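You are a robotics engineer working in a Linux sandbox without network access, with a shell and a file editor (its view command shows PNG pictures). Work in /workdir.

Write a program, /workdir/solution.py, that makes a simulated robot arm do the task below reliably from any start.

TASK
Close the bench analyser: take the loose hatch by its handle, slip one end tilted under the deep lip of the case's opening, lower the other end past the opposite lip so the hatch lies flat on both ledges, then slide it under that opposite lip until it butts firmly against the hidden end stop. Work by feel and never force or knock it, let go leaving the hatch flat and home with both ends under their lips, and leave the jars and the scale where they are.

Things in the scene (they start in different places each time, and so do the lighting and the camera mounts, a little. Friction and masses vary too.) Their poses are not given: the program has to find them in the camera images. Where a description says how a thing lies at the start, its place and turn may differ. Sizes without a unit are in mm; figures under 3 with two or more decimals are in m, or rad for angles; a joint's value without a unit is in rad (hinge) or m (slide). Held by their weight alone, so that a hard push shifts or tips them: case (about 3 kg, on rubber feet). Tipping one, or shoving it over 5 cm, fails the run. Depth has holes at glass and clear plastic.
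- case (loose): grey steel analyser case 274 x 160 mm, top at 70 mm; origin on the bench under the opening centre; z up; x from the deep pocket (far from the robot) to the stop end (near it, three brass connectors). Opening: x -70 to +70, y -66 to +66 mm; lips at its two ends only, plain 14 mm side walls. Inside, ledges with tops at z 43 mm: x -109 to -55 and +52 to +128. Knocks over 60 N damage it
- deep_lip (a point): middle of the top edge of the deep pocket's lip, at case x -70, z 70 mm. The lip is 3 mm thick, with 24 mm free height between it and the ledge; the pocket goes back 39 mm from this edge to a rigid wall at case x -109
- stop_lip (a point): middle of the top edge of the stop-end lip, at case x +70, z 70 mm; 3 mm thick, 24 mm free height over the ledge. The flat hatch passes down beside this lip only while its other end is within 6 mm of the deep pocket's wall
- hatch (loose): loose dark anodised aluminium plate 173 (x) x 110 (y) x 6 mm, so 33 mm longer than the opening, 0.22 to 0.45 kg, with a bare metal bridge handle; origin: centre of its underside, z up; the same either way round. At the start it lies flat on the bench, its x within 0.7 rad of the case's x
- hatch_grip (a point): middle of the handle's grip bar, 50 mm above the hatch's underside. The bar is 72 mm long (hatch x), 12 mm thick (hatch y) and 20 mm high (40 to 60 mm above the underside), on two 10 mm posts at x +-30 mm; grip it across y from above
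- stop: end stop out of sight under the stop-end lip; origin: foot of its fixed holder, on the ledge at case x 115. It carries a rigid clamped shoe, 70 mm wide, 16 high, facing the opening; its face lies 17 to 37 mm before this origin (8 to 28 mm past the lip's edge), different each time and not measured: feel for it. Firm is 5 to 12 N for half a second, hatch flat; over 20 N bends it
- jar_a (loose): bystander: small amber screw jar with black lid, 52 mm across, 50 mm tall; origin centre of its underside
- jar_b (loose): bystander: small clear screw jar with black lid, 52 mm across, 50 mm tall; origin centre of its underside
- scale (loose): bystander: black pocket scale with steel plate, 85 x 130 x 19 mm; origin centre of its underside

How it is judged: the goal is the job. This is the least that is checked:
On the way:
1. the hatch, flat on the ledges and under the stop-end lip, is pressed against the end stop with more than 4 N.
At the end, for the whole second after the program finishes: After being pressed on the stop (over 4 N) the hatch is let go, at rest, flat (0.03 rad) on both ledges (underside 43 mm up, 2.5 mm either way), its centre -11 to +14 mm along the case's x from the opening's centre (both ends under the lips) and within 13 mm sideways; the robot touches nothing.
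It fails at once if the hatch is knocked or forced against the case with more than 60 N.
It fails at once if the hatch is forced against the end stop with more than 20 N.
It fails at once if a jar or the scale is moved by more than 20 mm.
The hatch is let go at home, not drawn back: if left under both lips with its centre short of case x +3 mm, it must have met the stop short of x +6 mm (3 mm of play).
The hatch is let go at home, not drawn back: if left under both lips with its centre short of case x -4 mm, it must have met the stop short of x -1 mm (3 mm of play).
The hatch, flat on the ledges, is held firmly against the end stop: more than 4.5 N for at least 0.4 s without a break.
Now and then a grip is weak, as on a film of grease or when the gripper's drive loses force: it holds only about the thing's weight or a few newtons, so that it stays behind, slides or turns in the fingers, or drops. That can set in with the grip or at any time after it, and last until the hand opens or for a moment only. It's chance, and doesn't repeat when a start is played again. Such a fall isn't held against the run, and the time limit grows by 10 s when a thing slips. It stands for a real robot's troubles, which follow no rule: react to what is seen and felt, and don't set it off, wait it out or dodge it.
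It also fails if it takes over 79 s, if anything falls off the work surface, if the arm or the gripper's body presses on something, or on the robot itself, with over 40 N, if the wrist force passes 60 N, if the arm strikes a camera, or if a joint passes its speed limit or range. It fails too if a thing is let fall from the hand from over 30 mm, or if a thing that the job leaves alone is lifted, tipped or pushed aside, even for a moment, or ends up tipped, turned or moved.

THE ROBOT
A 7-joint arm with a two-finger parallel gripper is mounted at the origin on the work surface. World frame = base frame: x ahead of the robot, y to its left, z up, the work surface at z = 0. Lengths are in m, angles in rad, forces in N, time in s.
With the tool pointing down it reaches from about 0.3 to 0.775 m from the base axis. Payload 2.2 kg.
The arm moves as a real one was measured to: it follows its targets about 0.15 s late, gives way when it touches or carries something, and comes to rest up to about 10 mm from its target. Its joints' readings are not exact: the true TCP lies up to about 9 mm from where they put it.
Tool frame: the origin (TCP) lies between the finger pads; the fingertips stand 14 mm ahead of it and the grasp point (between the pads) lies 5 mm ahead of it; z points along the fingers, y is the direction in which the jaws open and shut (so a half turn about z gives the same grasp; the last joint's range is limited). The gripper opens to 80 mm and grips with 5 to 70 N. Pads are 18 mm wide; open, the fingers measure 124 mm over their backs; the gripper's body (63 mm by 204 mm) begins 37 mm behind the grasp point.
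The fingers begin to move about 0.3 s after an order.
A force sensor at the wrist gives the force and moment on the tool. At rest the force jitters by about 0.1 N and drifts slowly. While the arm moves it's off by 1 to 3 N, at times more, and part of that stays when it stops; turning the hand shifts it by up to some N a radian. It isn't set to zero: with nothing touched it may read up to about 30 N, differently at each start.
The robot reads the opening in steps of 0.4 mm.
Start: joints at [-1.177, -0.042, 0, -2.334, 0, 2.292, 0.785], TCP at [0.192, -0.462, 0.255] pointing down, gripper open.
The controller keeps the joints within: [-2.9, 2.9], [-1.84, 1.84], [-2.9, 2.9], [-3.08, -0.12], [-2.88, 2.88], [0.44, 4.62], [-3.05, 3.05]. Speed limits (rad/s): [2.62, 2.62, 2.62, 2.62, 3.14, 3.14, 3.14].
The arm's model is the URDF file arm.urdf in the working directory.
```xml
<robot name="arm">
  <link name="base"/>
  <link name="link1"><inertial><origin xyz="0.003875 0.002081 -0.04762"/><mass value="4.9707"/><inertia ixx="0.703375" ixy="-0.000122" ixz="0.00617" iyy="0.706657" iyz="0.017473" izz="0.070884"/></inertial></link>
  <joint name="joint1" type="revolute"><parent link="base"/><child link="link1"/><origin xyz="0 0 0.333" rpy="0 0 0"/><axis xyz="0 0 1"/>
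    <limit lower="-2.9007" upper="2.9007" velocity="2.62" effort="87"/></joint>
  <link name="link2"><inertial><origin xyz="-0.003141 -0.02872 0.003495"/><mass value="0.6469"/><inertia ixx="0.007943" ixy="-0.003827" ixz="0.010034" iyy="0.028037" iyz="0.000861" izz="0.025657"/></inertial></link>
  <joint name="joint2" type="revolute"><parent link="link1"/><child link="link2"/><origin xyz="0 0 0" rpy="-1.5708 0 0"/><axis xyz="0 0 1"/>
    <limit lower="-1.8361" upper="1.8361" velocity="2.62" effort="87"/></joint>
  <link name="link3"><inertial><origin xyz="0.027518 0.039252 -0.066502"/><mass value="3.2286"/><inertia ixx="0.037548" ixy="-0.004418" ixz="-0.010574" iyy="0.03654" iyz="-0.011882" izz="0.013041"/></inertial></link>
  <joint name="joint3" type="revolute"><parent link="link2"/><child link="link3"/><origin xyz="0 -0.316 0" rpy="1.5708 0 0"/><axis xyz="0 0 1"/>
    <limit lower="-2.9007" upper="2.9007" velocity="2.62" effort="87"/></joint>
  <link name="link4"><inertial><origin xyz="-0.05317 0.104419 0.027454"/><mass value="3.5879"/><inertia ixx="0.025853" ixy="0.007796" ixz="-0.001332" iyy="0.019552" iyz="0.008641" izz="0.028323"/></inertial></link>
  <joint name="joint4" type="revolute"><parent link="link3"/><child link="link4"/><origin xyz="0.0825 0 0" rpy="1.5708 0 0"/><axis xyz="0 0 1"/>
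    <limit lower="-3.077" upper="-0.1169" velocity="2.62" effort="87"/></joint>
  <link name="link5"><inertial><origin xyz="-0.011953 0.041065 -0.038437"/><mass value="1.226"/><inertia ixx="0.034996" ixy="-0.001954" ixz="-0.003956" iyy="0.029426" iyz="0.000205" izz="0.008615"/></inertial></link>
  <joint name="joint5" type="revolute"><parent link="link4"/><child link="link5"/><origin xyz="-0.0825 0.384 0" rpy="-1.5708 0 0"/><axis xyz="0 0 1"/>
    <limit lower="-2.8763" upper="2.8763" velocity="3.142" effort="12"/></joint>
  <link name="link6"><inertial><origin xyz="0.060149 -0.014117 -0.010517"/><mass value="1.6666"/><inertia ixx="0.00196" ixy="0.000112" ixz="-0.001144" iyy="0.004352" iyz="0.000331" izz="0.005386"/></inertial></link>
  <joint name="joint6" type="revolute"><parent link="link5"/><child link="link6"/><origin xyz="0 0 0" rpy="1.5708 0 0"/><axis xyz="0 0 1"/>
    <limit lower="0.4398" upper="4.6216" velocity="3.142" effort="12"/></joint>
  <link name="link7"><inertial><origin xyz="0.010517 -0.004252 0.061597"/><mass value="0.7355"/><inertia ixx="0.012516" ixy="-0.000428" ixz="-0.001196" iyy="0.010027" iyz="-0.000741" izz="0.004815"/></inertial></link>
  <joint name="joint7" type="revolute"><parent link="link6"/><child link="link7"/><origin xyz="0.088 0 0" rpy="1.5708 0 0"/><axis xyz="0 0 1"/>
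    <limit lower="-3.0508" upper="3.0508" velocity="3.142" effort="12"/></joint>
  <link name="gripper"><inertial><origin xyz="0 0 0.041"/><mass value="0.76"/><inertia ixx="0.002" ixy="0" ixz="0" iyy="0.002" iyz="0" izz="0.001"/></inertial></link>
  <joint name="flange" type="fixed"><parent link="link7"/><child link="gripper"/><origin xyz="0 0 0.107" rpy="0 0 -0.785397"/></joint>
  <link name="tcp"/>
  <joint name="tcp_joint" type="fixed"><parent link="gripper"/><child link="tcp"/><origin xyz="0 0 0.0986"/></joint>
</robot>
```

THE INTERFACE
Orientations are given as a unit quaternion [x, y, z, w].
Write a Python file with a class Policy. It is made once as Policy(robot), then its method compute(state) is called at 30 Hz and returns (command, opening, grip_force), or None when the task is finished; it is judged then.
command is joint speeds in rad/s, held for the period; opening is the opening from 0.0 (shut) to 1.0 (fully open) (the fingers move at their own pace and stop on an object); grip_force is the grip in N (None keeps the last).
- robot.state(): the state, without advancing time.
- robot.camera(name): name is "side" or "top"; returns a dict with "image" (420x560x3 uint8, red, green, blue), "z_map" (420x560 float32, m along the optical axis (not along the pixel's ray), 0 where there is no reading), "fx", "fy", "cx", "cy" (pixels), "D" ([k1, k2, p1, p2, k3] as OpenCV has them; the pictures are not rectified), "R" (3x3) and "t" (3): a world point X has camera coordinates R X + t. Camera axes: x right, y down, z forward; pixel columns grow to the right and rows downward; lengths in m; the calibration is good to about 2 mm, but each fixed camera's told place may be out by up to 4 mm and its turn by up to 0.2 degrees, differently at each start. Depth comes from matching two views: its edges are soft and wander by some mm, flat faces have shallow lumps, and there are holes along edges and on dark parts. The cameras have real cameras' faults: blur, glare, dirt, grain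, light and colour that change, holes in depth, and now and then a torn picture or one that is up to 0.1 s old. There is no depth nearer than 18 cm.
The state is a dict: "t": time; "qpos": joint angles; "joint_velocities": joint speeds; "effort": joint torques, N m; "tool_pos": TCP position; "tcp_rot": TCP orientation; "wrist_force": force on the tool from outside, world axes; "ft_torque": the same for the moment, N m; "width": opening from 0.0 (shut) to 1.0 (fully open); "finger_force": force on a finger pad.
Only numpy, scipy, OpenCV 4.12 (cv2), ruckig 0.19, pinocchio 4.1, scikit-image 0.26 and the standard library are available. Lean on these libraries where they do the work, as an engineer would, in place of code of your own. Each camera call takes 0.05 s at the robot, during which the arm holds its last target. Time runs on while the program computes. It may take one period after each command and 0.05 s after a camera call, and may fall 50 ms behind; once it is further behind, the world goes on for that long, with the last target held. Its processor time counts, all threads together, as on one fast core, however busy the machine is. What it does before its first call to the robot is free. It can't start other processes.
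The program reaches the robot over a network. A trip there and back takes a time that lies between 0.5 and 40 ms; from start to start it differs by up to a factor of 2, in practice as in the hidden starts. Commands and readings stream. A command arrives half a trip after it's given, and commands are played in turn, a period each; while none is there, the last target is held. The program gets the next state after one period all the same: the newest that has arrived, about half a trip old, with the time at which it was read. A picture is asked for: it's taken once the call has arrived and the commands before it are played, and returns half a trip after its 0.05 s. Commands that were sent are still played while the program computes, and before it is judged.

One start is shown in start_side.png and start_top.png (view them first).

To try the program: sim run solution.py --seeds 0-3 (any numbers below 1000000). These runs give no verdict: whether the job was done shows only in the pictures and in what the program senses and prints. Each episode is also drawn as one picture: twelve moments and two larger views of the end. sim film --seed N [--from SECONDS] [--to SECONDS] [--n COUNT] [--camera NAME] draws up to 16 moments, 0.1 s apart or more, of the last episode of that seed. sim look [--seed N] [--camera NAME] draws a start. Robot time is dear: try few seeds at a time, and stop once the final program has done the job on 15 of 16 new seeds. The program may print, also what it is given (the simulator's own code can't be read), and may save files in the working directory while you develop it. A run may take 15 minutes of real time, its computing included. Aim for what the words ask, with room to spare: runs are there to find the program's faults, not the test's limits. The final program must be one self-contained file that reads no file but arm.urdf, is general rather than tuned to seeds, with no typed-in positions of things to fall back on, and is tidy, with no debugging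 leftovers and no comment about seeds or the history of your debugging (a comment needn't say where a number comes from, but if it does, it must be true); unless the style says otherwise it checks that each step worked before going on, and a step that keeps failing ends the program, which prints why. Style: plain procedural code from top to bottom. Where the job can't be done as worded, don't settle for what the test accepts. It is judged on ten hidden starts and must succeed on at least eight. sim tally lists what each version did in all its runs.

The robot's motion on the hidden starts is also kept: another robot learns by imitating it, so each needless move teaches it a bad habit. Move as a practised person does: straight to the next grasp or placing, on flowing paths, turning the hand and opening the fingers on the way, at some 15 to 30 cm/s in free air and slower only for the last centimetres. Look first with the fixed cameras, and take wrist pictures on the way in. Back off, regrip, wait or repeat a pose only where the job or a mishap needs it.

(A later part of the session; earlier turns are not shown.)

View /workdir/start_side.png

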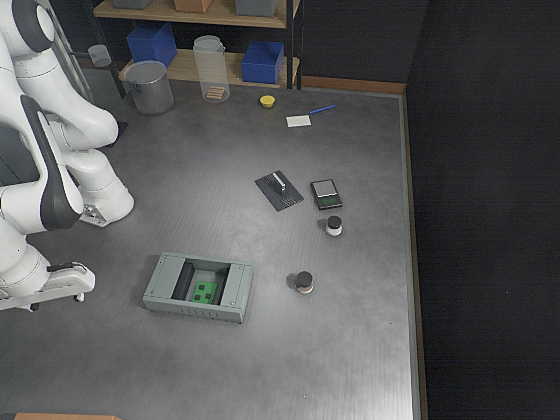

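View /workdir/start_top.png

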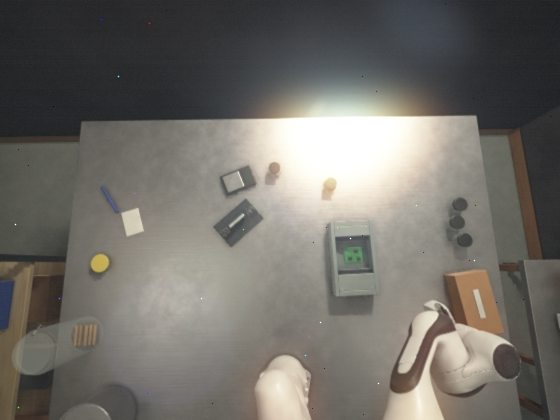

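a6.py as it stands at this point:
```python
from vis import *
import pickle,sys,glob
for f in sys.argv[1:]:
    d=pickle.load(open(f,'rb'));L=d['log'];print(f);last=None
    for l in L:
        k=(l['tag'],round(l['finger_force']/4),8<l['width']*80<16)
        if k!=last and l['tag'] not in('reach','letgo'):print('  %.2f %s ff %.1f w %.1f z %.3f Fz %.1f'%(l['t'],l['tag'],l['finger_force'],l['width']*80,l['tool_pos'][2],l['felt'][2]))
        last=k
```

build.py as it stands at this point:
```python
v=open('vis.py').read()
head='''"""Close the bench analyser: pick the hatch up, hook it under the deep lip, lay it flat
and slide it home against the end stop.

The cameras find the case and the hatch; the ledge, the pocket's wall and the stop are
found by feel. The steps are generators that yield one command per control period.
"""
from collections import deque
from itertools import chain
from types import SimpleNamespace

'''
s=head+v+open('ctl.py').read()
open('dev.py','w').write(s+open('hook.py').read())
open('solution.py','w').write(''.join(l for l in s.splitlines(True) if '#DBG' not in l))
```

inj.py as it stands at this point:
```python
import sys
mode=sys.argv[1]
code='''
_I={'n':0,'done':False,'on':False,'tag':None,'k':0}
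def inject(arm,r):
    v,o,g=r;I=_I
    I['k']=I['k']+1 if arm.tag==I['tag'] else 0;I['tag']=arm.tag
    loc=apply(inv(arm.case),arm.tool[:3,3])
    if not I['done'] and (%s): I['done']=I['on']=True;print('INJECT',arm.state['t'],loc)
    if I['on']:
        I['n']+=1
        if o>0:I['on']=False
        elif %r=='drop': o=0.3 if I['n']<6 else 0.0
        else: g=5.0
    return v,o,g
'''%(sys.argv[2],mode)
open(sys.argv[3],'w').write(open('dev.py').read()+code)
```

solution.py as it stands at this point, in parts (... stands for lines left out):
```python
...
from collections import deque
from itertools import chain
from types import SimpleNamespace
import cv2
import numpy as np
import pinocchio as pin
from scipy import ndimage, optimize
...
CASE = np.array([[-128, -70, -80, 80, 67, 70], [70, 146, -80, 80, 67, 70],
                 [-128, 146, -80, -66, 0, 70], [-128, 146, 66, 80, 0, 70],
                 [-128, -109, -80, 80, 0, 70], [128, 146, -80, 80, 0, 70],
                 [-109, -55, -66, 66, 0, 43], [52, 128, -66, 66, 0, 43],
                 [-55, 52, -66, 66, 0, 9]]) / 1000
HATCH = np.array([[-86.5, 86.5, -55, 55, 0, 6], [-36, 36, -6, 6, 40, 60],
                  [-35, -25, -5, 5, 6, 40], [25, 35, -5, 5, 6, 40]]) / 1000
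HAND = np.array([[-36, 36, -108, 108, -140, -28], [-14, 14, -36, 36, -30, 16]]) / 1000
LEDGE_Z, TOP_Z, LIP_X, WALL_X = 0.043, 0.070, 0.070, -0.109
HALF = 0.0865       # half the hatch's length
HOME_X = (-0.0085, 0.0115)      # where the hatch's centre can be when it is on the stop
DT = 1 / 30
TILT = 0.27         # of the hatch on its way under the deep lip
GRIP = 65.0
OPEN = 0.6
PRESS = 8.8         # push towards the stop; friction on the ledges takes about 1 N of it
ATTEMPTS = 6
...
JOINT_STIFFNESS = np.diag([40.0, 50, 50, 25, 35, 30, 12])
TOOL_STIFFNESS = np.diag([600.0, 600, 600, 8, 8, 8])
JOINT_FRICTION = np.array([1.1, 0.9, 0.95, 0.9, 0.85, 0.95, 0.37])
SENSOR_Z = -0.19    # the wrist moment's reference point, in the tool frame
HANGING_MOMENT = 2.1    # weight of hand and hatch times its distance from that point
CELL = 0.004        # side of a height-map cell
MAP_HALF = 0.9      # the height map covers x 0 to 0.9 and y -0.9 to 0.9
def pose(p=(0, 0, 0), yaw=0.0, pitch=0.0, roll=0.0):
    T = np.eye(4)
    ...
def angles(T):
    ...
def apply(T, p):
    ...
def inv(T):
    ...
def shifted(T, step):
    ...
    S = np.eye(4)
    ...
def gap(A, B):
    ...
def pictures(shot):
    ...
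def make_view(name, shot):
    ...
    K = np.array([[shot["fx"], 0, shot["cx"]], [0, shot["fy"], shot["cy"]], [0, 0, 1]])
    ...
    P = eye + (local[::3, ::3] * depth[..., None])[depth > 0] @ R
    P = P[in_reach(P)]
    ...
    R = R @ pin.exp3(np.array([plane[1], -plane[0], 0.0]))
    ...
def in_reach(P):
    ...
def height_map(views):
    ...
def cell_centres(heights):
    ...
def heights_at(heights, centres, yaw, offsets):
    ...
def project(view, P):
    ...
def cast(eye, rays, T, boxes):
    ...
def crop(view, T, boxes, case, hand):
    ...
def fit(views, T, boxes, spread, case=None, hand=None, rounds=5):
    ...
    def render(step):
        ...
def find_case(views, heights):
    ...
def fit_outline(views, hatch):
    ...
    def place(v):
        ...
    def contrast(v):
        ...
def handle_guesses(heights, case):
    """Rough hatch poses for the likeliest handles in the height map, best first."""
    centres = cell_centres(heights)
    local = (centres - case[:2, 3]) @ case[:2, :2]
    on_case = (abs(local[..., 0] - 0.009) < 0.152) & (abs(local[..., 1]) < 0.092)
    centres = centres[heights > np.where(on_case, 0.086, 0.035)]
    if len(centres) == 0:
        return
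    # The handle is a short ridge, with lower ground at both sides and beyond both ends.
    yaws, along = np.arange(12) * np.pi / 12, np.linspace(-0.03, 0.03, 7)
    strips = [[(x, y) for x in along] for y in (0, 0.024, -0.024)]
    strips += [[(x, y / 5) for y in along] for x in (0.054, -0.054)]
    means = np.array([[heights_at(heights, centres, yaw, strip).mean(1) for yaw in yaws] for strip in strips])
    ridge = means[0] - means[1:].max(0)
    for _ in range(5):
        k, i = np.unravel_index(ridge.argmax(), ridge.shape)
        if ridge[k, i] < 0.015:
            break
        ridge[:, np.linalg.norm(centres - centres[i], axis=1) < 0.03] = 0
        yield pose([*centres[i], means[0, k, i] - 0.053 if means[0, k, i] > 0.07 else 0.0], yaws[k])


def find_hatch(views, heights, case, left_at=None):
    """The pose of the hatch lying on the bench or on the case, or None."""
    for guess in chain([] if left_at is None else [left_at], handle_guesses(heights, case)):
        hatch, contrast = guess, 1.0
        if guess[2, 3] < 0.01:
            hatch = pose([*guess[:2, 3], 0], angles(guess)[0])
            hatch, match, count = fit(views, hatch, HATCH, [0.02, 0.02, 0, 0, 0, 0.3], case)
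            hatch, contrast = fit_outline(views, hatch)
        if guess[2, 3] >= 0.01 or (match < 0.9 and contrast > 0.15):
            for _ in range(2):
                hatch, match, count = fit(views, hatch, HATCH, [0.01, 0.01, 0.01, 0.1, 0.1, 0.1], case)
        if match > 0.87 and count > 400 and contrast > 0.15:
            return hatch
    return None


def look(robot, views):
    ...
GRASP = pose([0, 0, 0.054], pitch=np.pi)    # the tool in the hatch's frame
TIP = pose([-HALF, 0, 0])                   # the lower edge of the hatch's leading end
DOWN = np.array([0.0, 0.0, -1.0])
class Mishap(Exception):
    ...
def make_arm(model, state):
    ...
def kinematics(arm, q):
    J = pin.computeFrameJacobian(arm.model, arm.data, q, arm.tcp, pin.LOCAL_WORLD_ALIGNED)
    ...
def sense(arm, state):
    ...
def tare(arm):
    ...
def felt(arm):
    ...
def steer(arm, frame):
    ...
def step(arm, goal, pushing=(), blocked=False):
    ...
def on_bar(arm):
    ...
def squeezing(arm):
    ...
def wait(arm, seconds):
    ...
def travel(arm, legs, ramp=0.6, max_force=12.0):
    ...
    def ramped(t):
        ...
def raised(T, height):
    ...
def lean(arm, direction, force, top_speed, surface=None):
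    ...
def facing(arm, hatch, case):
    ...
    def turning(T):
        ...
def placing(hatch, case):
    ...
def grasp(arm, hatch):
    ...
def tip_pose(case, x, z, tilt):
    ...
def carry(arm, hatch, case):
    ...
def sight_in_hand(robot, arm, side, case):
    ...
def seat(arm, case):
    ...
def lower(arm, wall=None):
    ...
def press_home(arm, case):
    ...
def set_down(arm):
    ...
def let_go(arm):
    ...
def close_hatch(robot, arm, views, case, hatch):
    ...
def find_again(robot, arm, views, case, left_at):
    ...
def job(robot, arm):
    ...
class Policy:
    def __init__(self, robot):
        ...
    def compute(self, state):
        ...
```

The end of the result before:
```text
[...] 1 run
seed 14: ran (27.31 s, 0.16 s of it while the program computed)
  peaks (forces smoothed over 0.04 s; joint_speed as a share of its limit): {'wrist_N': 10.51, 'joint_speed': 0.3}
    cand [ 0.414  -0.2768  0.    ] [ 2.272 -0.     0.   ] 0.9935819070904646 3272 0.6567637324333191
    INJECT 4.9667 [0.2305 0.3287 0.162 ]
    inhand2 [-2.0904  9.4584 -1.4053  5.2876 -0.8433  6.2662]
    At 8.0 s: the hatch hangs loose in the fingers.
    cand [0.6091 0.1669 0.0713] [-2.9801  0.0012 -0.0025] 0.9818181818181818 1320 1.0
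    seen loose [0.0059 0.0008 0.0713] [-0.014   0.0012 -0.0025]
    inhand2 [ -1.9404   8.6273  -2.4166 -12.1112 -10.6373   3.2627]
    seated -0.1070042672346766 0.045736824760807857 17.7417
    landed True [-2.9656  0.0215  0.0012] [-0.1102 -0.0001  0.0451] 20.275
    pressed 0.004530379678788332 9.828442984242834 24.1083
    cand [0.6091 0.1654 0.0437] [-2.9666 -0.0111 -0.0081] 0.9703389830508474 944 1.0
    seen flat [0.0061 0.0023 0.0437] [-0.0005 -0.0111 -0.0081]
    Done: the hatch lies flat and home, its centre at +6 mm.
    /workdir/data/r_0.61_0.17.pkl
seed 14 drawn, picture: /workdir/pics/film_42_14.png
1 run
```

```bash
cd /workdir; python3 a6.py data/r_0.57_-0.28.pkl | sed -n 5,16p
sed -i 's/match > 0.87 and count > 400 and contrast > 0.15/match > 0.92 and count > 400 and contrast > 0.2/; s/(match < 0.9 and contrast > 0.15)/(match <= 0.92 and contrast > 0.2)/; s/^    for _ in range(5):/    for _ in range(8):/' vis.py; python3 build.py
python3 inj.py drop "arm.tag=='carry' and abs(loc[1])<.195" i1.py;  sim run i1.py --seeds 15,16 | grep -v 'printed\|inhand '; cat solution.py
```

```text
  5.08 carry ff 65.0 w 11.6 z 0.052 Fz 6.0
  7.25 carry ff 0.0 w 12.7 z 0.168 Fz -0.1
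  10.99 close ff 0.0 w 48.1 z 0.054 Fz -1.5
  11.66 close ff 0.0 w 15.9 z 0.054 Fz 3.1
  11.72 close ff 65.0 w 11.6 z 0.054 Fz 3.5
  11.82 carry ff 65.0 w 11.6 z 0.054 Fz 4.0
  12.56 carry ff 39.5 w 11.6 z 0.102 Fz -1.2
  12.59 carry ff 32.4 w 11.6 z 0.110 Fz -0.2
  16.38 close ff 0.0 w 48.1 z 0.054 Fz -1.1
  17.05 close ff 0.0 w 15.9 z 0.054 Fz 3.3
  17.12 close ff 65.0 w 11.6 z 0.054 Fz 3.6
  17.22 carry ff 65.0 w 11.6 z 0.054 Fz 4.1
seed 15: ran (13.51 s, 0.68 s of it while the program computed)
  peaks (forces smoothed over 0.04 s; joint_speed as a share of its limit): {'wrist_N': 4.14, 'joint_speed': 0.37}
    cand [0.5733 0.2474 0.    ] [ 2.2116 -0.      0.    ] 0.980225988700565 2124 0.5353517532348633
    INJECT 7.625 [ 0.0456 -0.1891  0.1679]
    At 8.0 s: the hatch slipped out of the fingers.
    cand [ 0.493  -0.0246  0.    ] [ 0.1842 -0.      0.    ] 0.49865470852017935 1115 0.11943225562572479
    cand [ 0.5484 -0.6752  0.    ] [ 1.0275 -0.      0.    ] 0.7609254498714653 1167 0.08906591683626175
    cand [ 0.5466 -0.0461  0.0204] [-0.157  -0.2045 -0.1429] 0.47423450336071693 1339 0.39944201707839966
    cand [ 0.7588 -0.1585  0.    ] [ 1.2983 -0.      0.    ] 0.8824884792626728 2604 0.008500033058226109
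    cand [ 0.5876 -0.0524  0.0207] [0.2529 0.3981 0.1094] 0.4996539792387543 1445 1.0
    cand [0.7535 0.0198 0.    ] [ 1.3882 -0.      0.    ] 0.8756281407035176 2388 0.03317725285887718
    cand [ 0.5481 -0.0456  0.0171] [ 0.175  -0.0161 -0.2368] 0.4027777777777778 1368 1.0
    cand [ 0.4842 -0.7041  0.    ] [ 2.8664 -0.      0.    ] 0.7190812720848057 1132 0.09395904093980789
    cand [0.1923 0.7772 0.    ] [ 1.5623 -0.      0.    ] 0.9081081081081082 555 0.024605223909020424
    cand [ 0.5353 -0.677   0.    ] [ 1.1768 -0.      0.    ] 0.7879038939519469 1207 0.09125185757875443
    cand [ 0.5845 -0.0504  0.0165] [0.1974 0.319  0.137 ] 0.5312705727452272 1519 1.0
    cand [ 0.7538 -0.1614  0.    ] [ 2.0584 -0.      0.    ] 0.8902698863636364 2816 -0.0026092424523085356
    cand [ 0.745  -0.0124  0.    ] [ 0.9323 -0.      0.    ] 0.8836242726517041 2406 0.00856025516986847
    cand [ 0.4945 -0.0354  0.    ] [ 2.1685 -0.      0.    ] 0.5542857142857143 1225 0.09020686149597168
    cand [ 0.53   -0.0451  0.0204] [ 0.1265 -0.0888 -0.1722] 0.37509607993850885 1301 1.0
    cand [ 0.4684 -0.6996  0.    ] [ 0.761 -0.     0.   ] 0.7871956717763751 1109 0.06805596500635147
    cand [ 0.5477 -0.6716  0.    ] [ 1.2727 -0.      0.    ] 0.8004750593824228 1263 0.09450489282608032
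    cand [ 0.5908 -0.0477  0.    ] [ 0.382 -0.     0.   ] 0.6535605067715159 2289 0.11649666726589203
    cand [ 0.5064 -0.0305  0.0191] [ 2.4368  0.3023 -0.1076] 0.42609699769053117 1732 1.0
    cand [0.7418 0.0037 0.    ] [ 1.5905 -0.      0.    ] 0.8750524109014675 2385 0.03648547828197479
    cand [ 0.7534 -0.1563  0.    ] [ 1.5947 -0.      0.    ] 0.8823091247672253 2685 0.03326325863599777
    cand [ 0.4807 -0.6928  0.    ] [ 1.824 -0.     0.   ] 0.8272727272727273 1210 0.1615363359451294
    cand [ 0.5672 -0.0525  0.0193] [ 2.4791 -0.2639  0.1839] 0.46319311663479923 2092 1.0
    cand [ 0.5409 -0.044   0.024 ] [ 0.1093 -0.1128 -0.1449] 0.37019969278033793 1953 1.0
    cand [ 0.5346 -0.6775  0.    ] [ 1.1524 -0.      0.    ] 0.7716468590831919 1178 0.09068706631660461
    cand [0.7439 0.0039 0.    ] [ 1.3348 -0.      0.    ] 0.8846630839189747 2419 0.019698776304721832
    cand [ 0.6031 -0.058   0.    ] [ 0.8485 -0.      0.    ] 0.7105380168963984 2249 0.15074680745601654
    cand [ 0.5019 -0.019   0.    ] [ 2.2661 -0.      0.    ] 0.5983564458140729 1947 0.17783071100711823
    cand [ 0.7669 -0.1754  0.    ] [ 1.6364 -0.      0.    ] 0.8851823118696664 2578 0.02958007901906967
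    cand [ 0.5382 -0.0384  0.0217] [-0.1122 -0.2187 -0.1427] 0.4764126490409539 1929 1.0
    cand [ 0.5574 -0.0494  0.0172] [ 2.6286 -0.1612  0.1329] 0.45405930967428293 2057 0.42066490650177
    cand [ 0.4894 -0.6854  0.    ] [ 2.0338 -0.      0.    ] 0.8141295206055509 1189 0.0716976672410965
    Stopped: the hatch is not to be seen lying handle up.
    /workdir/data/r_0.54_-0.24.pkl
seed 16: ran (25.96 s, 0.16 s of it while the program computed)
  peaks (forces smoothed over 0.04 s; joint_speed as a share of its limit): {'wrist_N': 8.13, 'joint_speed': 0.29}
    cand [ 0.5478 -0.2819  0.    ] [ 1.4408 -0.      0.    ] 0.9919857524487978 3369 0.6498441696166992
    INJECT 6.3333 [-0.0127  0.1909  0.168 ]
    At 6.7 s: the hatch slipped out of the fingers.
    cand [0.4659 0.0522 0.    ] [-0.0479  0.      0.    ] 0.9800829875518672 2410 0.6803890466690063
    seen loose [0.0319 0.1833 0.    ] [ 0.0253 -0.      0.    ]
    inhand2 [ -5.3418  -1.4136  -1.4472 -11.2389 -10.7534  26.41  ]
    seated -0.10564023910945364 0.043808153219534296 16.4917
    landed True [3.068  0.0251 0.0006] [-0.1094  0.0004  0.0427] 19.0917
    pressed 0.006223947425710696 7.949186479837615 22.7583
    cand [0.5038 0.2317 0.0431] [3.0793 0.0068 0.0334] 0.986810551558753 834 1.0
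    seen flat [0.0073 0.0015 0.0431] [0.0109 0.0068 0.0334]
    Done: the hatch lies flat and home, its centre at +7 mm.
    /workdir/data/r_0.51_0.23.pkl
seed 15 drawn, picture: /workdir/pics/film_44_15.png
seed 16 drawn, picture: /workdir/pics/film_44_16.png
2 run
"""Close the bench analyser: pick the hatch up, hook it under the deep lip, lay it flat
and slide it home against the end stop.

The cameras find the case and the hatch; the ledge, the pocket's wall and the stop are
found by feel. The steps are generators that yield one command per control period.
"""
from collections import deque
from itertools import chain
from types import SimpleNamespace

import cv2
import numpy as np
import pinocchio as pin
from scipy import ndimage, optimize

cv2.setNumThreads(1)

# Bodies as boxes (x0, x1, y0, y1, z0, z1), each in its own frame.
CASE = np.array([[-128, -70, -80, 80, 67, 70], [70, 146, -80, 80, 67, 70],
                 [-128, 146, -80, -66, 0, 70], [-128, 146, 66, 80, 0, 70],
                 [-128, -109, -80, 80, 0, 70], [128, 146, -80, 80, 0, 70],
                 [-109, -55, -66, 66, 0, 43], [52, 128, -66, 66, 0, 43],
                 [-55, 52, -66, 66, 0, 9]]) / 1000
HATCH = np.array([[-86.5, 86.5, -55, 55, 0, 6], [-36, 36, -6, 6, 40, 60],
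                  [-35, -25, -5, 5, 6, 40], [25, 35, -5, 5, 6, 40]]) / 1000
HAND = np.array([[-36, 36, -108, 108, -140, -28], [-14, 14, -36, 36, -30, 16]]) / 1000
LEDGE_Z, TOP_Z, LIP_X, WALL_X = 0.043, 0.070, 0.070, -0.109
HALF = 0.0865       # half the hatch's length
HOME_X = (-0.0085, 0.0115)      # where the hatch's centre can be when it is on the stop

DT = 1 / 30
TILT = 0.27         # of the hatch on its way under the deep lip
GRIP = 65.0
OPEN = 0.6
PRESS = 8.8         # push towards the stop; friction on the ledges takes about 1 N of it
ATTEMPTS = 6

# The arm, as identified from its logged torques and wrist readings.
JOINT_STIFFNESS = np.diag([40.0, 50, 50, 25, 35, 30, 12])
TOOL_STIFFNESS = np.diag([600.0, 600, 600, 8, 8, 8])
JOINT_FRICTION = np.array([1.1, 0.9, 0.95, 0.9, 0.85, 0.95, 0.37])
SENSOR_Z = -0.19    # the wrist moment's reference point, in the tool frame
HANGING_MOMENT = 2.1    # weight of hand and hatch times its distance from that point

CELL = 0.004        # side of a height-map cell
MAP_HALF = 0.9      # the height map covers x 0 to 0.9 and y -0.9 to 0.9


# ---------------------------------------------------------------- poses

def pose(p=(0, 0, 0), yaw=0.0, pitch=0.0, roll=0.0):
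    T = np.eye(4)
    T[:3, :3] = pin.rpy.rpyToMatrix(roll, pitch, yaw)
    T[:3, 3] = p
    return T


def angles(T):
    """Yaw, pitch and roll of a pose."""
    return pin.rpy.matrixToRpy(T[:3, :3].copy())[::-1]


def apply(T, p):
    return np.asarray(p) @ T[:3, :3].T + T[:3, 3]


def inv(T):
    return np.linalg.inv(T)


def shifted(T, step):
    """T moved by step[:3] and turned about its origin by step[3:], in world axes."""
    S = np.eye(4)
    S[:3, :3] = pin.exp3(np.array(step[3:], float)) @ T[:3, :3]
    S[:3, 3] = T[:3, 3] + step[:3]
    return S


def gap(A, B):
    """The step for which shifted(A, step) is B."""
    return np.r_[B[:3, 3] - A[:3, 3], pin.log3(B[:3, :3] @ A[:3, :3].T)]


# ---------------------------------------------------------------- seeing

def pictures(shot):
    grey = cv2.cvtColor(shot["image"], cv2.COLOR_RGB2GRAY).astype(np.float32)
    return {"depth": shot["z_map"], "grey": cv2.GaussianBlur(grey, (5, 5), 0.7)}


def make_view(name, shot):
    """A camera as its eye point and one world ray per pixel, levelled on the bench."""
    rows, cols = shot["z_map"].shape
    K = np.array([[shot["fx"], 0, shot["cx"]], [0, shot["fy"], shot["cy"]], [0, 0, 1]])
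    flat = cv2.initInverseRectificationMap(K, np.asarray(shot["D"], float), np.eye(3), np.eye(3),
                                           (cols, rows), cv2.CV_32FC1)
    local = np.dstack([*flat, np.ones_like(flat[0])])
    R, eye = shot["R"], -shot["R"].T @ shot["t"]
    depth = shot["z_map"][::3, ::3]
    P = eye + (local[::3, ::3] * depth[..., None])[depth > 0] @ R
    P = P[in_reach(P)]
    A, plane = np.c_[P[:, :2], np.ones(len(P))], np.zeros(3)
    for band in (0.015, 0.009, 0.009):
        on = abs(A @ plane - P[:, 2]) < band
        plane = np.linalg.lstsq(A[on], P[on, 2], rcond=None)[0]
    R = R @ pin.exp3(np.array([plane[1], -plane[0], 0.0]))
    eye = eye - [0, 0, plane @ [eye[0], eye[1], 1]]
    return {"name": name, "K": K, "R": R, "eye": eye, "rays": local @ R.astype(np.float32), **pictures(shot)}


def in_reach(P):
    radius = np.hypot(P[..., 0], P[..., 1])
    return (P[..., 0] > 0.15) & (radius > 0.25) & (radius < 0.88)


def height_map(views):
    """The highest point seen over each cell of the bench, the arm left out."""
    n = round(MAP_HALF / CELL)
    top = np.full((n, 2 * n), -1, np.float32)
    for view in views:
        seen = view["depth"] > 0
        P = view["eye"].astype(np.float32) + view["rays"] * view["depth"][..., None]
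        arm = cv2.dilate((seen & (P[..., 2] > 0.19)).astype(np.uint8), np.ones((7, 7), np.uint8))
        P = P[seen & (arm == 0) & in_reach(P) & (P[..., 2] > -0.03)]
        cell = ((P[:, :2] + [0, MAP_HALF]) / CELL).astype(int)
        np.maximum.at(top, (cell[:, 0], cell[:, 1]), P[:, 2])
    distance, nearest = ndimage.distance_transform_edt(top == -1, return_indices=True)
    return np.where(distance < 3, top[tuple(nearest)], 0).astype(np.float32)


def cell_centres(heights):
    return (np.moveaxis(np.indices(heights.shape), 0, -1) + 0.5) * CELL - [0, MAP_HALF]


def heights_at(heights, centres, yaw, offsets):
    """Heights at the offsets from each centre, the offsets turned by yaw."""
    xy = centres[:, None] + np.asarray(offsets) @ pose(yaw=yaw)[:2, :2].T
    cell = np.clip(((xy + [0, MAP_HALF]) / CELL).astype(int), 0, np.array(heights.shape) - 1)
    return heights[cell[..., 0], cell[..., 1]]


def project(view, P):
    seen = (P - view["eye"]) @ view["R"].T @ view["K"].T
    return seen[:, :2] / seen[:, 2:]


def cast(eye, rays, T, boxes):
    """Depth at which each ray meets the boxes placed at T; inf where it misses."""
    origin = (eye - T[:3, 3]) @ T[:3, :3]
    slope = 1 / (T[:3, :3].T.astype(np.float32) @ rays.reshape(-1, 3).T + np.float32(1e-9))
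    lo = (boxes[:, 0::2] - origin).astype(np.float32)[:, :, None] * slope
    hi = (boxes[:, 1::2] - origin).astype(np.float32)[:, :, None] * slope
    near, far = np.minimum(lo, hi).max(1), np.maximum(lo, hi).min(1)
    return np.where(near < far, near, np.float32(np.inf)).min(0).reshape(rays.shape[:2])


def crop(view, T, boxes, case, hand):
    """The pixels around a body: rays, depth, the scene behind it and which pixels count."""
    corners = np.array(np.meshgrid(*zip(boxes[:, 0::2].min(0), boxes[:, 1::2].max(0))))
    uv = project(view, apply(T, corners.reshape(3, -1).T))
    limit = np.array(view["depth"].shape[::-1])
    u0, v0 = np.clip(uv.min(0) - 5, 0, limit - 2).astype(int)
    u1, v1 = np.clip(uv.max(0) + 6, 2, limit).astype(int)
    eye, rays, depth = view["eye"], view["rays"][v0:v1, u0:u1].copy(), view["depth"][v0:v1, u0:u1]
    behind = (-eye[2] / rays[..., 2]).astype(np.float32)
    if case is not None:
        behind = np.minimum(behind, cast(eye, rays, case, CASE))
    hidden = (depth > 0) & (eye[2] + rays[..., 2] * depth > T[2, 3] + 0.1)
    if hand is not None:
        hidden |= np.isfinite(cast(eye, rays, hand, HAND))
    hidden = cv2.dilate(hidden.astype(np.uint8), np.ones((5, 5), np.uint8)) > 0
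    return eye, rays, depth, behind, (depth > 0) & ~hidden


def fit(views, T, boxes, spread, case=None, hand=None, rounds=5):
    """Refine a body's pose until its rendered depth matches the measured depth.

    spread is how far each of x, y, z and the three turns may be out (0: known).
    Returns the pose, the share of the body's pixels that match, and their number.
    """
    crops = [crop(view, T, boxes, case, hand) for view in views]
    measured = np.concatenate([depth[use] for _, _, depth, _, use in crops])
    free = np.flatnonzero(spread)
    prior = np.diag((0.015 / np.asarray(spread)[free]) ** 2)
    probe = np.array([0.002, 0.002, 0.002, 0.03, 0.02, 0.02])

    def render(step):
        at = shifted(T, step)
        return np.concatenate([
            cv2.GaussianBlur(np.minimum(behind, cast(eye, rays, at, boxes)), (5, 5), 0.8)[use]
            for eye, rays, _, behind, use in crops])

    step = np.zeros(6)
    for k in range(rounds):
        if k % 2 == 0:
            J = np.stack([(render(step + d) - render(step - d)) / (2 * d.sum())
                          for d in np.diag(probe)[free]], axis=1)
        error = measured - render(step)
        weight = 1 / (1 + (error / (0.03 if k < 2 else 0.012)) ** 2)
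        step[free] += np.linalg.solve(J.T @ (J * weight[:, None]) + prior,
                                      J.T @ (weight * error) - prior @ step[free])
    found = shifted(T, step)
    on_body = np.concatenate([(cast(eye, rays, found, boxes) < behind)[use]
                              for eye, rays, _, behind, use in crops])
    matches = abs(measured - render(step))[on_body] < 0.015
    return found, matches.sum() / max(len(matches), 1), len(matches)


def find_case(views, heights):
    """The case's pose, or None. Moves the cameras' told places so that they agree on it."""
    top = cv2.blur((abs(heights - 0.072) < 0.013).astype(np.float32), (2, 2))[::2, ::2].copy()
    centres = cell_centres(heights)[::2, ::2]
    a, b = np.mgrid[-23:24, -23:24] * 2 * CELL
    best = (0.0, None)
    for yaw in np.pi + np.arange(-1.2, 1.21, 0.08):
        x, y = np.cos(yaw) * a + np.sin(yaw) * b, np.cos(yaw) * b - np.sin(yaw) * a
        rim = (abs(x - 0.009) < 0.137) & (abs(y) < 0.08) & ((abs(x) > 0.07) | (abs(y) > 0.066))
        rest = (abs(x - 0.009) < 0.157) & (abs(y) < 0.1) & ~rim
        score = cv2.filter2D(top, -1, (rim / rim.sum() - rest / rest.sum()).astype(np.float32))
< truncated lines 289-454 >
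....frame)
    elbow_up = -0.03 * arm.q[2] * np.eye(7)[2]
    q = arm.q + elbow_up + J.T @ np.linalg.solve(J @ J.T + 1e-4 * np.eye(6), gap(tool, target) - J @ elbow_up)
    arm.q = np.clip(q, arm.model.lowerPositionLimit + 0.08, arm.model.upperPositionLimit - 0.08)
    speeds = (arm.q + arm.lead - arm.sent) / DT
    speeds /= max(1.0, abs(speeds).max() / 2.0)
    arm.sent = arm.sent + speeds * DT
    before = felt(arm)[:3]
    sense(arm, (yield speeds, arm.opening, GRIP))

    # A push also bends the soft arm sideways and tips the hand: trim that out as it builds up.
    for direction in pushing:
        lever = arm.at[:3, 3] - arm.tool[:3, 3]
        bend = J @ softness @ J.T @ np.r_[direction, np.cross(lever, direction)]
        bend[:3] += np.cross(bend[3:], lever)
        bend[:3] -= direction * (direction @ bend[:3])
        arm.trim += bend * (direction @ (before - felt(arm)[:3]))
    if arm.holding and not on_bar(arm):
        arm.holding = False
        raise Mishap("the hatch slipped out of the fingers")


def on_bar(arm):
    return 0.008 < 0.08 * arm.state["width"] < 0.016


def squeezing(arm):
    return arm.state["finger_force"] > GRIP / 2


def wait(arm, seconds):
    for _ in range(round(seconds / DT)):
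        yield from step(arm, arm.goal)


def travel(arm, legs, ramp=0.6, max_force=12.0):
    """Move through the (pose, speed) legs; each speeds up while the one before slows down."""
    def ramped(t):
        u = np.clip(t / ramp, 0, 1)
        return ramp * (u ** 3 - u ** 4 / 2) + max(t - ramp, 0)

    start = last = arm.goal
    plan, clock = [], 0.0
    for T, speed in legs:
        move = gap(last, T)
        span = max(np.linalg.norm(move[:3]) / speed, np.linalg.norm(move[3:]) / 1.0, ramp / 2)
        plan.append((move, clock, span))
        last, clock = T, clock + span
    for t in np.arange(DT, clock + ramp + DT, DT):
        goal = start
        for move, begin, span in plan:
            goal = shifted(goal, move * (ramped(t - begin) - ramped(t - begin - span)) / span)
        yield from step(arm, goal)
        if np.linalg.norm(felt(arm)[:3]) > max_force:
            raise Mishap("met something on the way")


def raised(T, height):
    return shifted(T, [0, 0, height, 0, 0, 0])


def lean(arm, direction, force, top_speed, surface=None):
    """One period's advance along direction so as to push with force.

    surface is where the contact was found; the push grows if the steered frame leaves it.
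    """
    lack = force + felt(arm)[:3] @ direction
    if surface is not None:
        lack += 1000 * max((surface - arm.at[:3, 3]) @ direction - 0.0005, 0)
    return direction * np.clip(0.004 * lack, -top_speed, top_speed) * DT


# ---------------------------------------------------------------- the steps of the job

def facing(arm, hatch, case):
    """The hatch's pose, of its two ways round the one that needs least turning of the wrist."""
    def turning(T):
        yaw = (angles(T @ GRASP)[0] + np.pi) % (2 * np.pi) - np.pi
        last_joint = np.pi / 4 + np.arctan2(T[1, 3], T[0, 3]) - yaw
        reach, carry = abs(yaw - angles(arm.tool)[0]), abs(yaw - angles(case @ GRASP)[0])
        return 100 * (abs(last_joint) > 2.85) + reach + 3 * carry

    return min(hatch, hatch @ pose(yaw=np.pi), key=turning)


def placing(hatch, case):
    """How the hatch lies: 'flat' on the ledges, 'hooked' in the deep pocket, or 'loose'."""
    local = inv(case) @ hatch
    yaw, pitch, roll = angles(local)
    tip = (local @ TIP)[:3, 3]
    if abs(yaw) > 0.2 or abs(roll) > 0.12 or abs(local[1, 3]) > 0.02 or abs(tip[2] - LEDGE_Z) > 0.012:
        return "loose"
    if abs(pitch) < 0.08 and abs(local[0, 3]) < 0.03 and local[2, 3] < LEDGE_Z + 0.007:
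        return "flat"
    return "hooked" if -0.3 < pitch < 0 and WALL_X - 0.01 < tip[0] < -0.064 else "loose"


def grasp(arm, hatch):
    steer(arm, np.eye(4))
    tare(arm)
    arm.opening = OPEN
    above = hatch @ pose([0, 0, 0.085]) @ GRASP
    yield from travel(arm, [(above, 0.27), (hatch @ GRASP, 0.11)])
    for _ in range(2):
        arm.opening = 0.0
        yield from wait(arm, 0.35)
        tare(arm)
        arm.zero[2] -= 3.3      # a middling hatch's weight, so that zero stands for hanging free
        for _ in range(25):
            yield from step(arm, arm.goal)
            if squeezing(arm):
                break
        yield from wait(arm, 0.1)
        if not on_bar(arm):
            raise Mishap("the fingers missed the handle")
        if squeezing(arm):
            arm.holding, arm.tip = True, inv(GRASP) @ TIP
            return
        arm.opening = OPEN / 2
        yield from wait(arm, 0.6)
    raise Mishap("the grip is weak")


def tip_pose(case, x, z, tilt):
    return case @ pose([x, 0, z], pitch=-tilt)


def carry(arm, hatch, case):
    """Lift the hatch and bring it, tilted, over the opening."""
    steer(arm, inv(GRASP))
    legs, start = [], arm.goal
    for side in (-1, 1):
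        end = apply(inv(case) @ hatch, [side * HALF, 0, 0])
        if LIP_X - 0.008 < abs(end[0]) < 0.12 and abs(end[1]) < 0.04 and 0.03 < end[2] < TOP_Z - 0.008:
            start = start @ pose([-side * (abs(end[0]) - LIP_X + 0.015), 0, 0.003])     # out from under a lip
            legs = [(start, 0.05)]
    lowest = apply(hatch, [(x, y, 0) for x in (-HALF, HALF) for y in (-0.055, 0.055)])[:, 2].min()
    legs += [(raised(start, max(0.105 - lowest, 0.02)), 0.18),
             (tip_pose(case, -0.05, TOP_Z + 0.027, TILT) @ inv(TIP), 0.26)]
    yield from travel(arm, legs)
    yield from wait(arm, 0.2)
    tare(arm)


def sight_in_hand(robot, arm, side, case):
    """Measure where the held hatch's tip is. Returns how far the hatch has turned in the fingers."""
    gripped = arm.tool @ inv(GRASP)
    guesses = [arm.tool @ pose(pitch=swing) @ inv(GRASP) for swing in (0, TILT, TILT / 2)]
    for _ in range(2):
        look(robot, [side])
        for guess in guesses:
            seen, match, count = fit([side], guess, HATCH, [0.01, 0.01, 0.01, 0.02, 0.1, 0.02], case, arm.tool)
            if match > 0.85 and count > 250:
                turned = abs(angles(seen)[1] - angles(gripped)[1])
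                if turned < 0.06:       # then the joints tell its turn better than the camera does
                    guess = shifted(gripped, [*gap(gripped, seen)[:3], 0, 0, 0])
                    seen = fit([side], guess, HATCH, [0.01] * 6, case, arm.tool, rounds=4)[0]
                arm.tip = inv(arm.tool) @ seen @ TIP
                return turned
    print("The hatch cannot be seen in the hand; going on by feel.")
    return 0.0


def seat(arm, case):
    """Feel for the pocket's corner: the tip on the ledge and against the wall."""
    tare(arm)
    inward = -case[:3, 0]
    for _ in range(120):
        advance = lean(arm, DOWN, 3.5, 0.015) + lean(arm, inward, 5.0, 0.02)
        yield from step(arm, shifted(arm.goal, [*advance, 0, 0, 0]), (DOWN, inward))
        x, _, z = apply(inv(case), arm.at[:3, 3])
        force = felt(arm)[:3]
        if x < WALL_X - 0.007 or z < LEDGE_Z - 0.008:
            raise Mishap("the hatch gives way in the fingers")
        if -force @ inward > 3.5 and force[2] > 2.0:
            if x > WALL_X + 0.009 or z > LEDGE_Z + 0.008:
                raise Mishap("the hatch is caught short of the pocket's corner")
            return
    raise Mishap("the pocket's corner was not felt")


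def lower(arm, wall=None):
    """Turn the hatch down about its tip until the other end lands; True if that was felt.

    The tip is kept on its support and, if a direction is given, against the wall.
    """
    corner, axis = arm.at[:3, 3].copy(), arm.goal[:3, 1].copy()
    pushes = [(DOWN, 3.0)] + ([(wall, 3.0)] if wall is not None else [])
    rate = 0.0
    while angles(arm.goal)[1] < 0.07 and np.linalg.norm(felt(arm)[:3]) < 18:
        rate = min(rate + 0.5 * DT, np.interp(angles(arm.goal)[1], [-0.1, -0.02], [0.2, 0.06]))
        advance = sum(lean(arm, direction, force, 0.02, corner) for direction, force in pushes)
        yield from step(arm, shifted(arm.goal, [*advance, *(axis * rate * DT)]), [d for d, _ in pushes])
        moment = felt(arm)[3:] @ axis
        if moment < -0.35:
            return True
        if arm.at[2, 3] < corner[2] - 0.012:    # it is turning or sliding in the fingers
            break
        if angles(arm.at)[1] < -0.08:       # follow the sensor's drift while the end is still high
            arm.zero[3:] += axis * moment * DT / 0.5
    return False


def press_home(arm, case):
    """Slide the flat hatch to the stop and hold it firmly there."""
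    steer(arm, arm.tip @ inv(TIP))
    forward, sideways, ledge = case[:3, 0], case[:3, 1], arm.at[:3, 3].copy()
    flat = angles(arm.at)[1] - 0.005
    firm = push = 0.0
    for k in range(240):
        local = inv(case) @ arm.goal
        speed = 0.035 if k < 8 else 0.015       # the first millimetres only unwind the soft arm
        advance = lean(arm, forward, PRESS, speed) + lean(arm, DOWN, 6.0, 0.01, ledge)
        advance -= sideways * local[1, 3] * DT
        # Yield in pitch to whichever end bears more, so that both stay on their ledges.
        yaw, pitch, _ = angles(local)
        turn = 4 * sideways * (flat + 0.035 * (felt(arm)[3:] @ sideways) - pitch) + DOWN * yaw
        yield from step(arm, shifted(arm.goal, [*advance, *(turn * DT)]), (forward, DOWN), push > 3.5)
        x, push = apply(inv(case), arm.at[:3, 3])[0], -felt(arm)[:3] @ forward
        if not squeezing(arm):
            raise Mishap("the grip has gone weak")
        if x > HOME_X[1] + 0.007 or arm.at[2, 3] < ledge[2] - 0.005:
            raise Mishap("the handle slides in the fingers")
        firm = firm + DT if PRESS - 1.5 < push < PRESS + 2.5 else 0.0
        if firm > 0.8:
            if x < HOME_X[0] - 0.005:
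                raise Mishap("the hatch is caught short of the stop")
            return
    raise Mishap("no firm push on the stop")


def set_down(arm):
    """Lower the hatch where it is until it is borne at both ends."""
    steer(arm, arm.tip)
    while felt(arm)[2] < 2.0 and arm.at[2, 3] > -0.01:
        yield from step(arm, shifted(arm.goal, [*lean(arm, DOWN, 8.0, 0.03), 0, 0, 0]), (DOWN,))
    if -angles(arm.at)[1] > 0.05:
        yield from lower(arm)


def let_go(arm):
    """Ease off any push while the fingers open, then rise out of the side camera's way."""
    pushing = arm.holding
    arm.holding, arm.opening = False, OPEN
    if pushing:
        steer(arm, np.eye(4))
    for _ in range(45):
        if arm.state["width"] > 0.4:
            break
        if pushing:
            arm.trim *= 0.88
        yield from step(arm, arm.goal)
    steer(arm, np.eye(4))
    tare(arm)
    clear = arm.goal @ pose([0, 0, -0.04])
    upright = pose([*clear[:2, 3], max(clear[2, 3], 0.26)], angles(clear)[0], roll=np.pi)
    yield from travel(arm, [(clear, 0.15), (upright, 0.25)], ramp=0.45, max_force=18.0)


def close_hatch(robot, arm, views, case, hatch):
    """One attempt, from the hatch as it lies to the push on the stop."""
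    lies = placing(hatch, case)
    if lies == "loose":
        yield from grasp(arm, hatch)
        yield from carry(arm, hatch, case)
        turned = sight_in_hand(robot, arm, views[0], case)
        steer(arm, arm.tip)
        if turned > 0.1 or not squeezing(arm):
            # Level across the lips it can be put down and gripped again.
            yield from travel(arm, [(tip_pose(case, -HALF, TOP_Z + 0.015, 0), 0.08)])
            raise Mishap("the hatch hangs loose in the fingers")
    else:
        local = inv(case) @ hatch
        hatch = case @ pose(local[:3, 3], pitch=angles(local)[1] if lies == "hooked" else 0.0)
        yield from grasp(arm, hatch)
        arm.tip = inv(arm.tool) @ hatch @ TIP
        steer(arm, arm.tip)
    if lies != "flat":
        legs = [(tip_pose(case, -0.056, LEDGE_Z + 0.009, TILT), 0.08)] if lies == "loose" else []
        legs += [(tip_pose(case, -0.096, LEDGE_Z + 0.006, TILT), 0.05)]
        yield from travel(arm, legs, ramp=0.5, max_force=8.0 if lies == "loose" else 12.0)
        yield from seat(arm, case)
        landed = yield from lower(arm, wall=-case[:3, 0])
        if not landed or abs(angles(arm.at)[1]) > 0.055:
            raise Mishap("the hatch did not land flat on the ledges")
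    yield from press_home(arm, case)


def find_again(robot, arm, views, case, left_at):
    """Find the hatch after letting go, drawing the arm back if it stays hidden."""
    for attempt in range(4):
        if attempt == 2:
            back = arm.goal.copy()
            back[:3, 3] = [*(0.33 * back[:2, 3] / np.hypot(*back[:2, 3])), 0.35]
            yield from travel(arm, [(back, 0.25)])
        look(robot, views)
        hatch = find_hatch(views, height_map(views), case, left_at)
        if hatch is not None:
            return hatch
    return None


def job(robot, arm):
    for _ in range(3):
        views = [make_view(name, robot.camera(name)) for name in ("side", "top")]
        heights = height_map(views)
        case = find_case(views, heights)
        hatch = None if case is None else find_hatch(views, heights, case)
        if hatch is not None:
            break
    else:
        print("Stopped: the case or the hatch was not found.")
        return
    hatch = facing(arm, hatch, case)

    for _ in range(ATTEMPTS):
        pressed = False
        try:
            yield from close_hatch(robot, arm, views, case, hatch)
            pressed = True
        except Mishap as mishap:
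            print(f"At {arm.state['t']:.1f} s: {mishap}.")
        try:
            if arm.holding and not pressed:
                yield from set_down(arm)
        except Mishap as mishap:
            print(f"While setting it down: {mishap}.")
        left_at = arm.tool @ arm.tip @ inv(TIP) if arm.holding else None
        try:
            yield from let_go(arm)
            hatch = yield from find_again(robot, arm, views, case, left_at)
        except Mishap as mishap:
            print(f"Stopped: the empty hand {mishap}.")
            return
        if hatch is None:
            print("Stopped: the hatch is not to be seen lying handle up.")
            return
        hatch = facing(arm, hatch, case)
        x = (inv(case) @ hatch)[0, 3]
        if pressed and placing(hatch, case) == "flat" and HOME_X[0] - 0.004 < x < HOME_X[1] + 0.004:
            print(f"Done: the hatch lies flat and home, its centre at {1000 * x:+.0f} mm.")
            return
    print(f"Stopped: the hatch is not home after {ATTEMPTS} attempts.")


class Policy:
    def __init__(self, robot):
        self.robot = robot
        self.model = pin.buildModelFromUrdf("arm.urdf")
        self.steps = None

    def compute(self, state):
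        try:
            if self.steps is None:
                self.steps = job(self.robot, make_arm(self.model, state))
                return next(self.steps)
            return self.steps.send(state)
        except StopIteration:
            return None
```

View /workdir/pics/film_44_15.png

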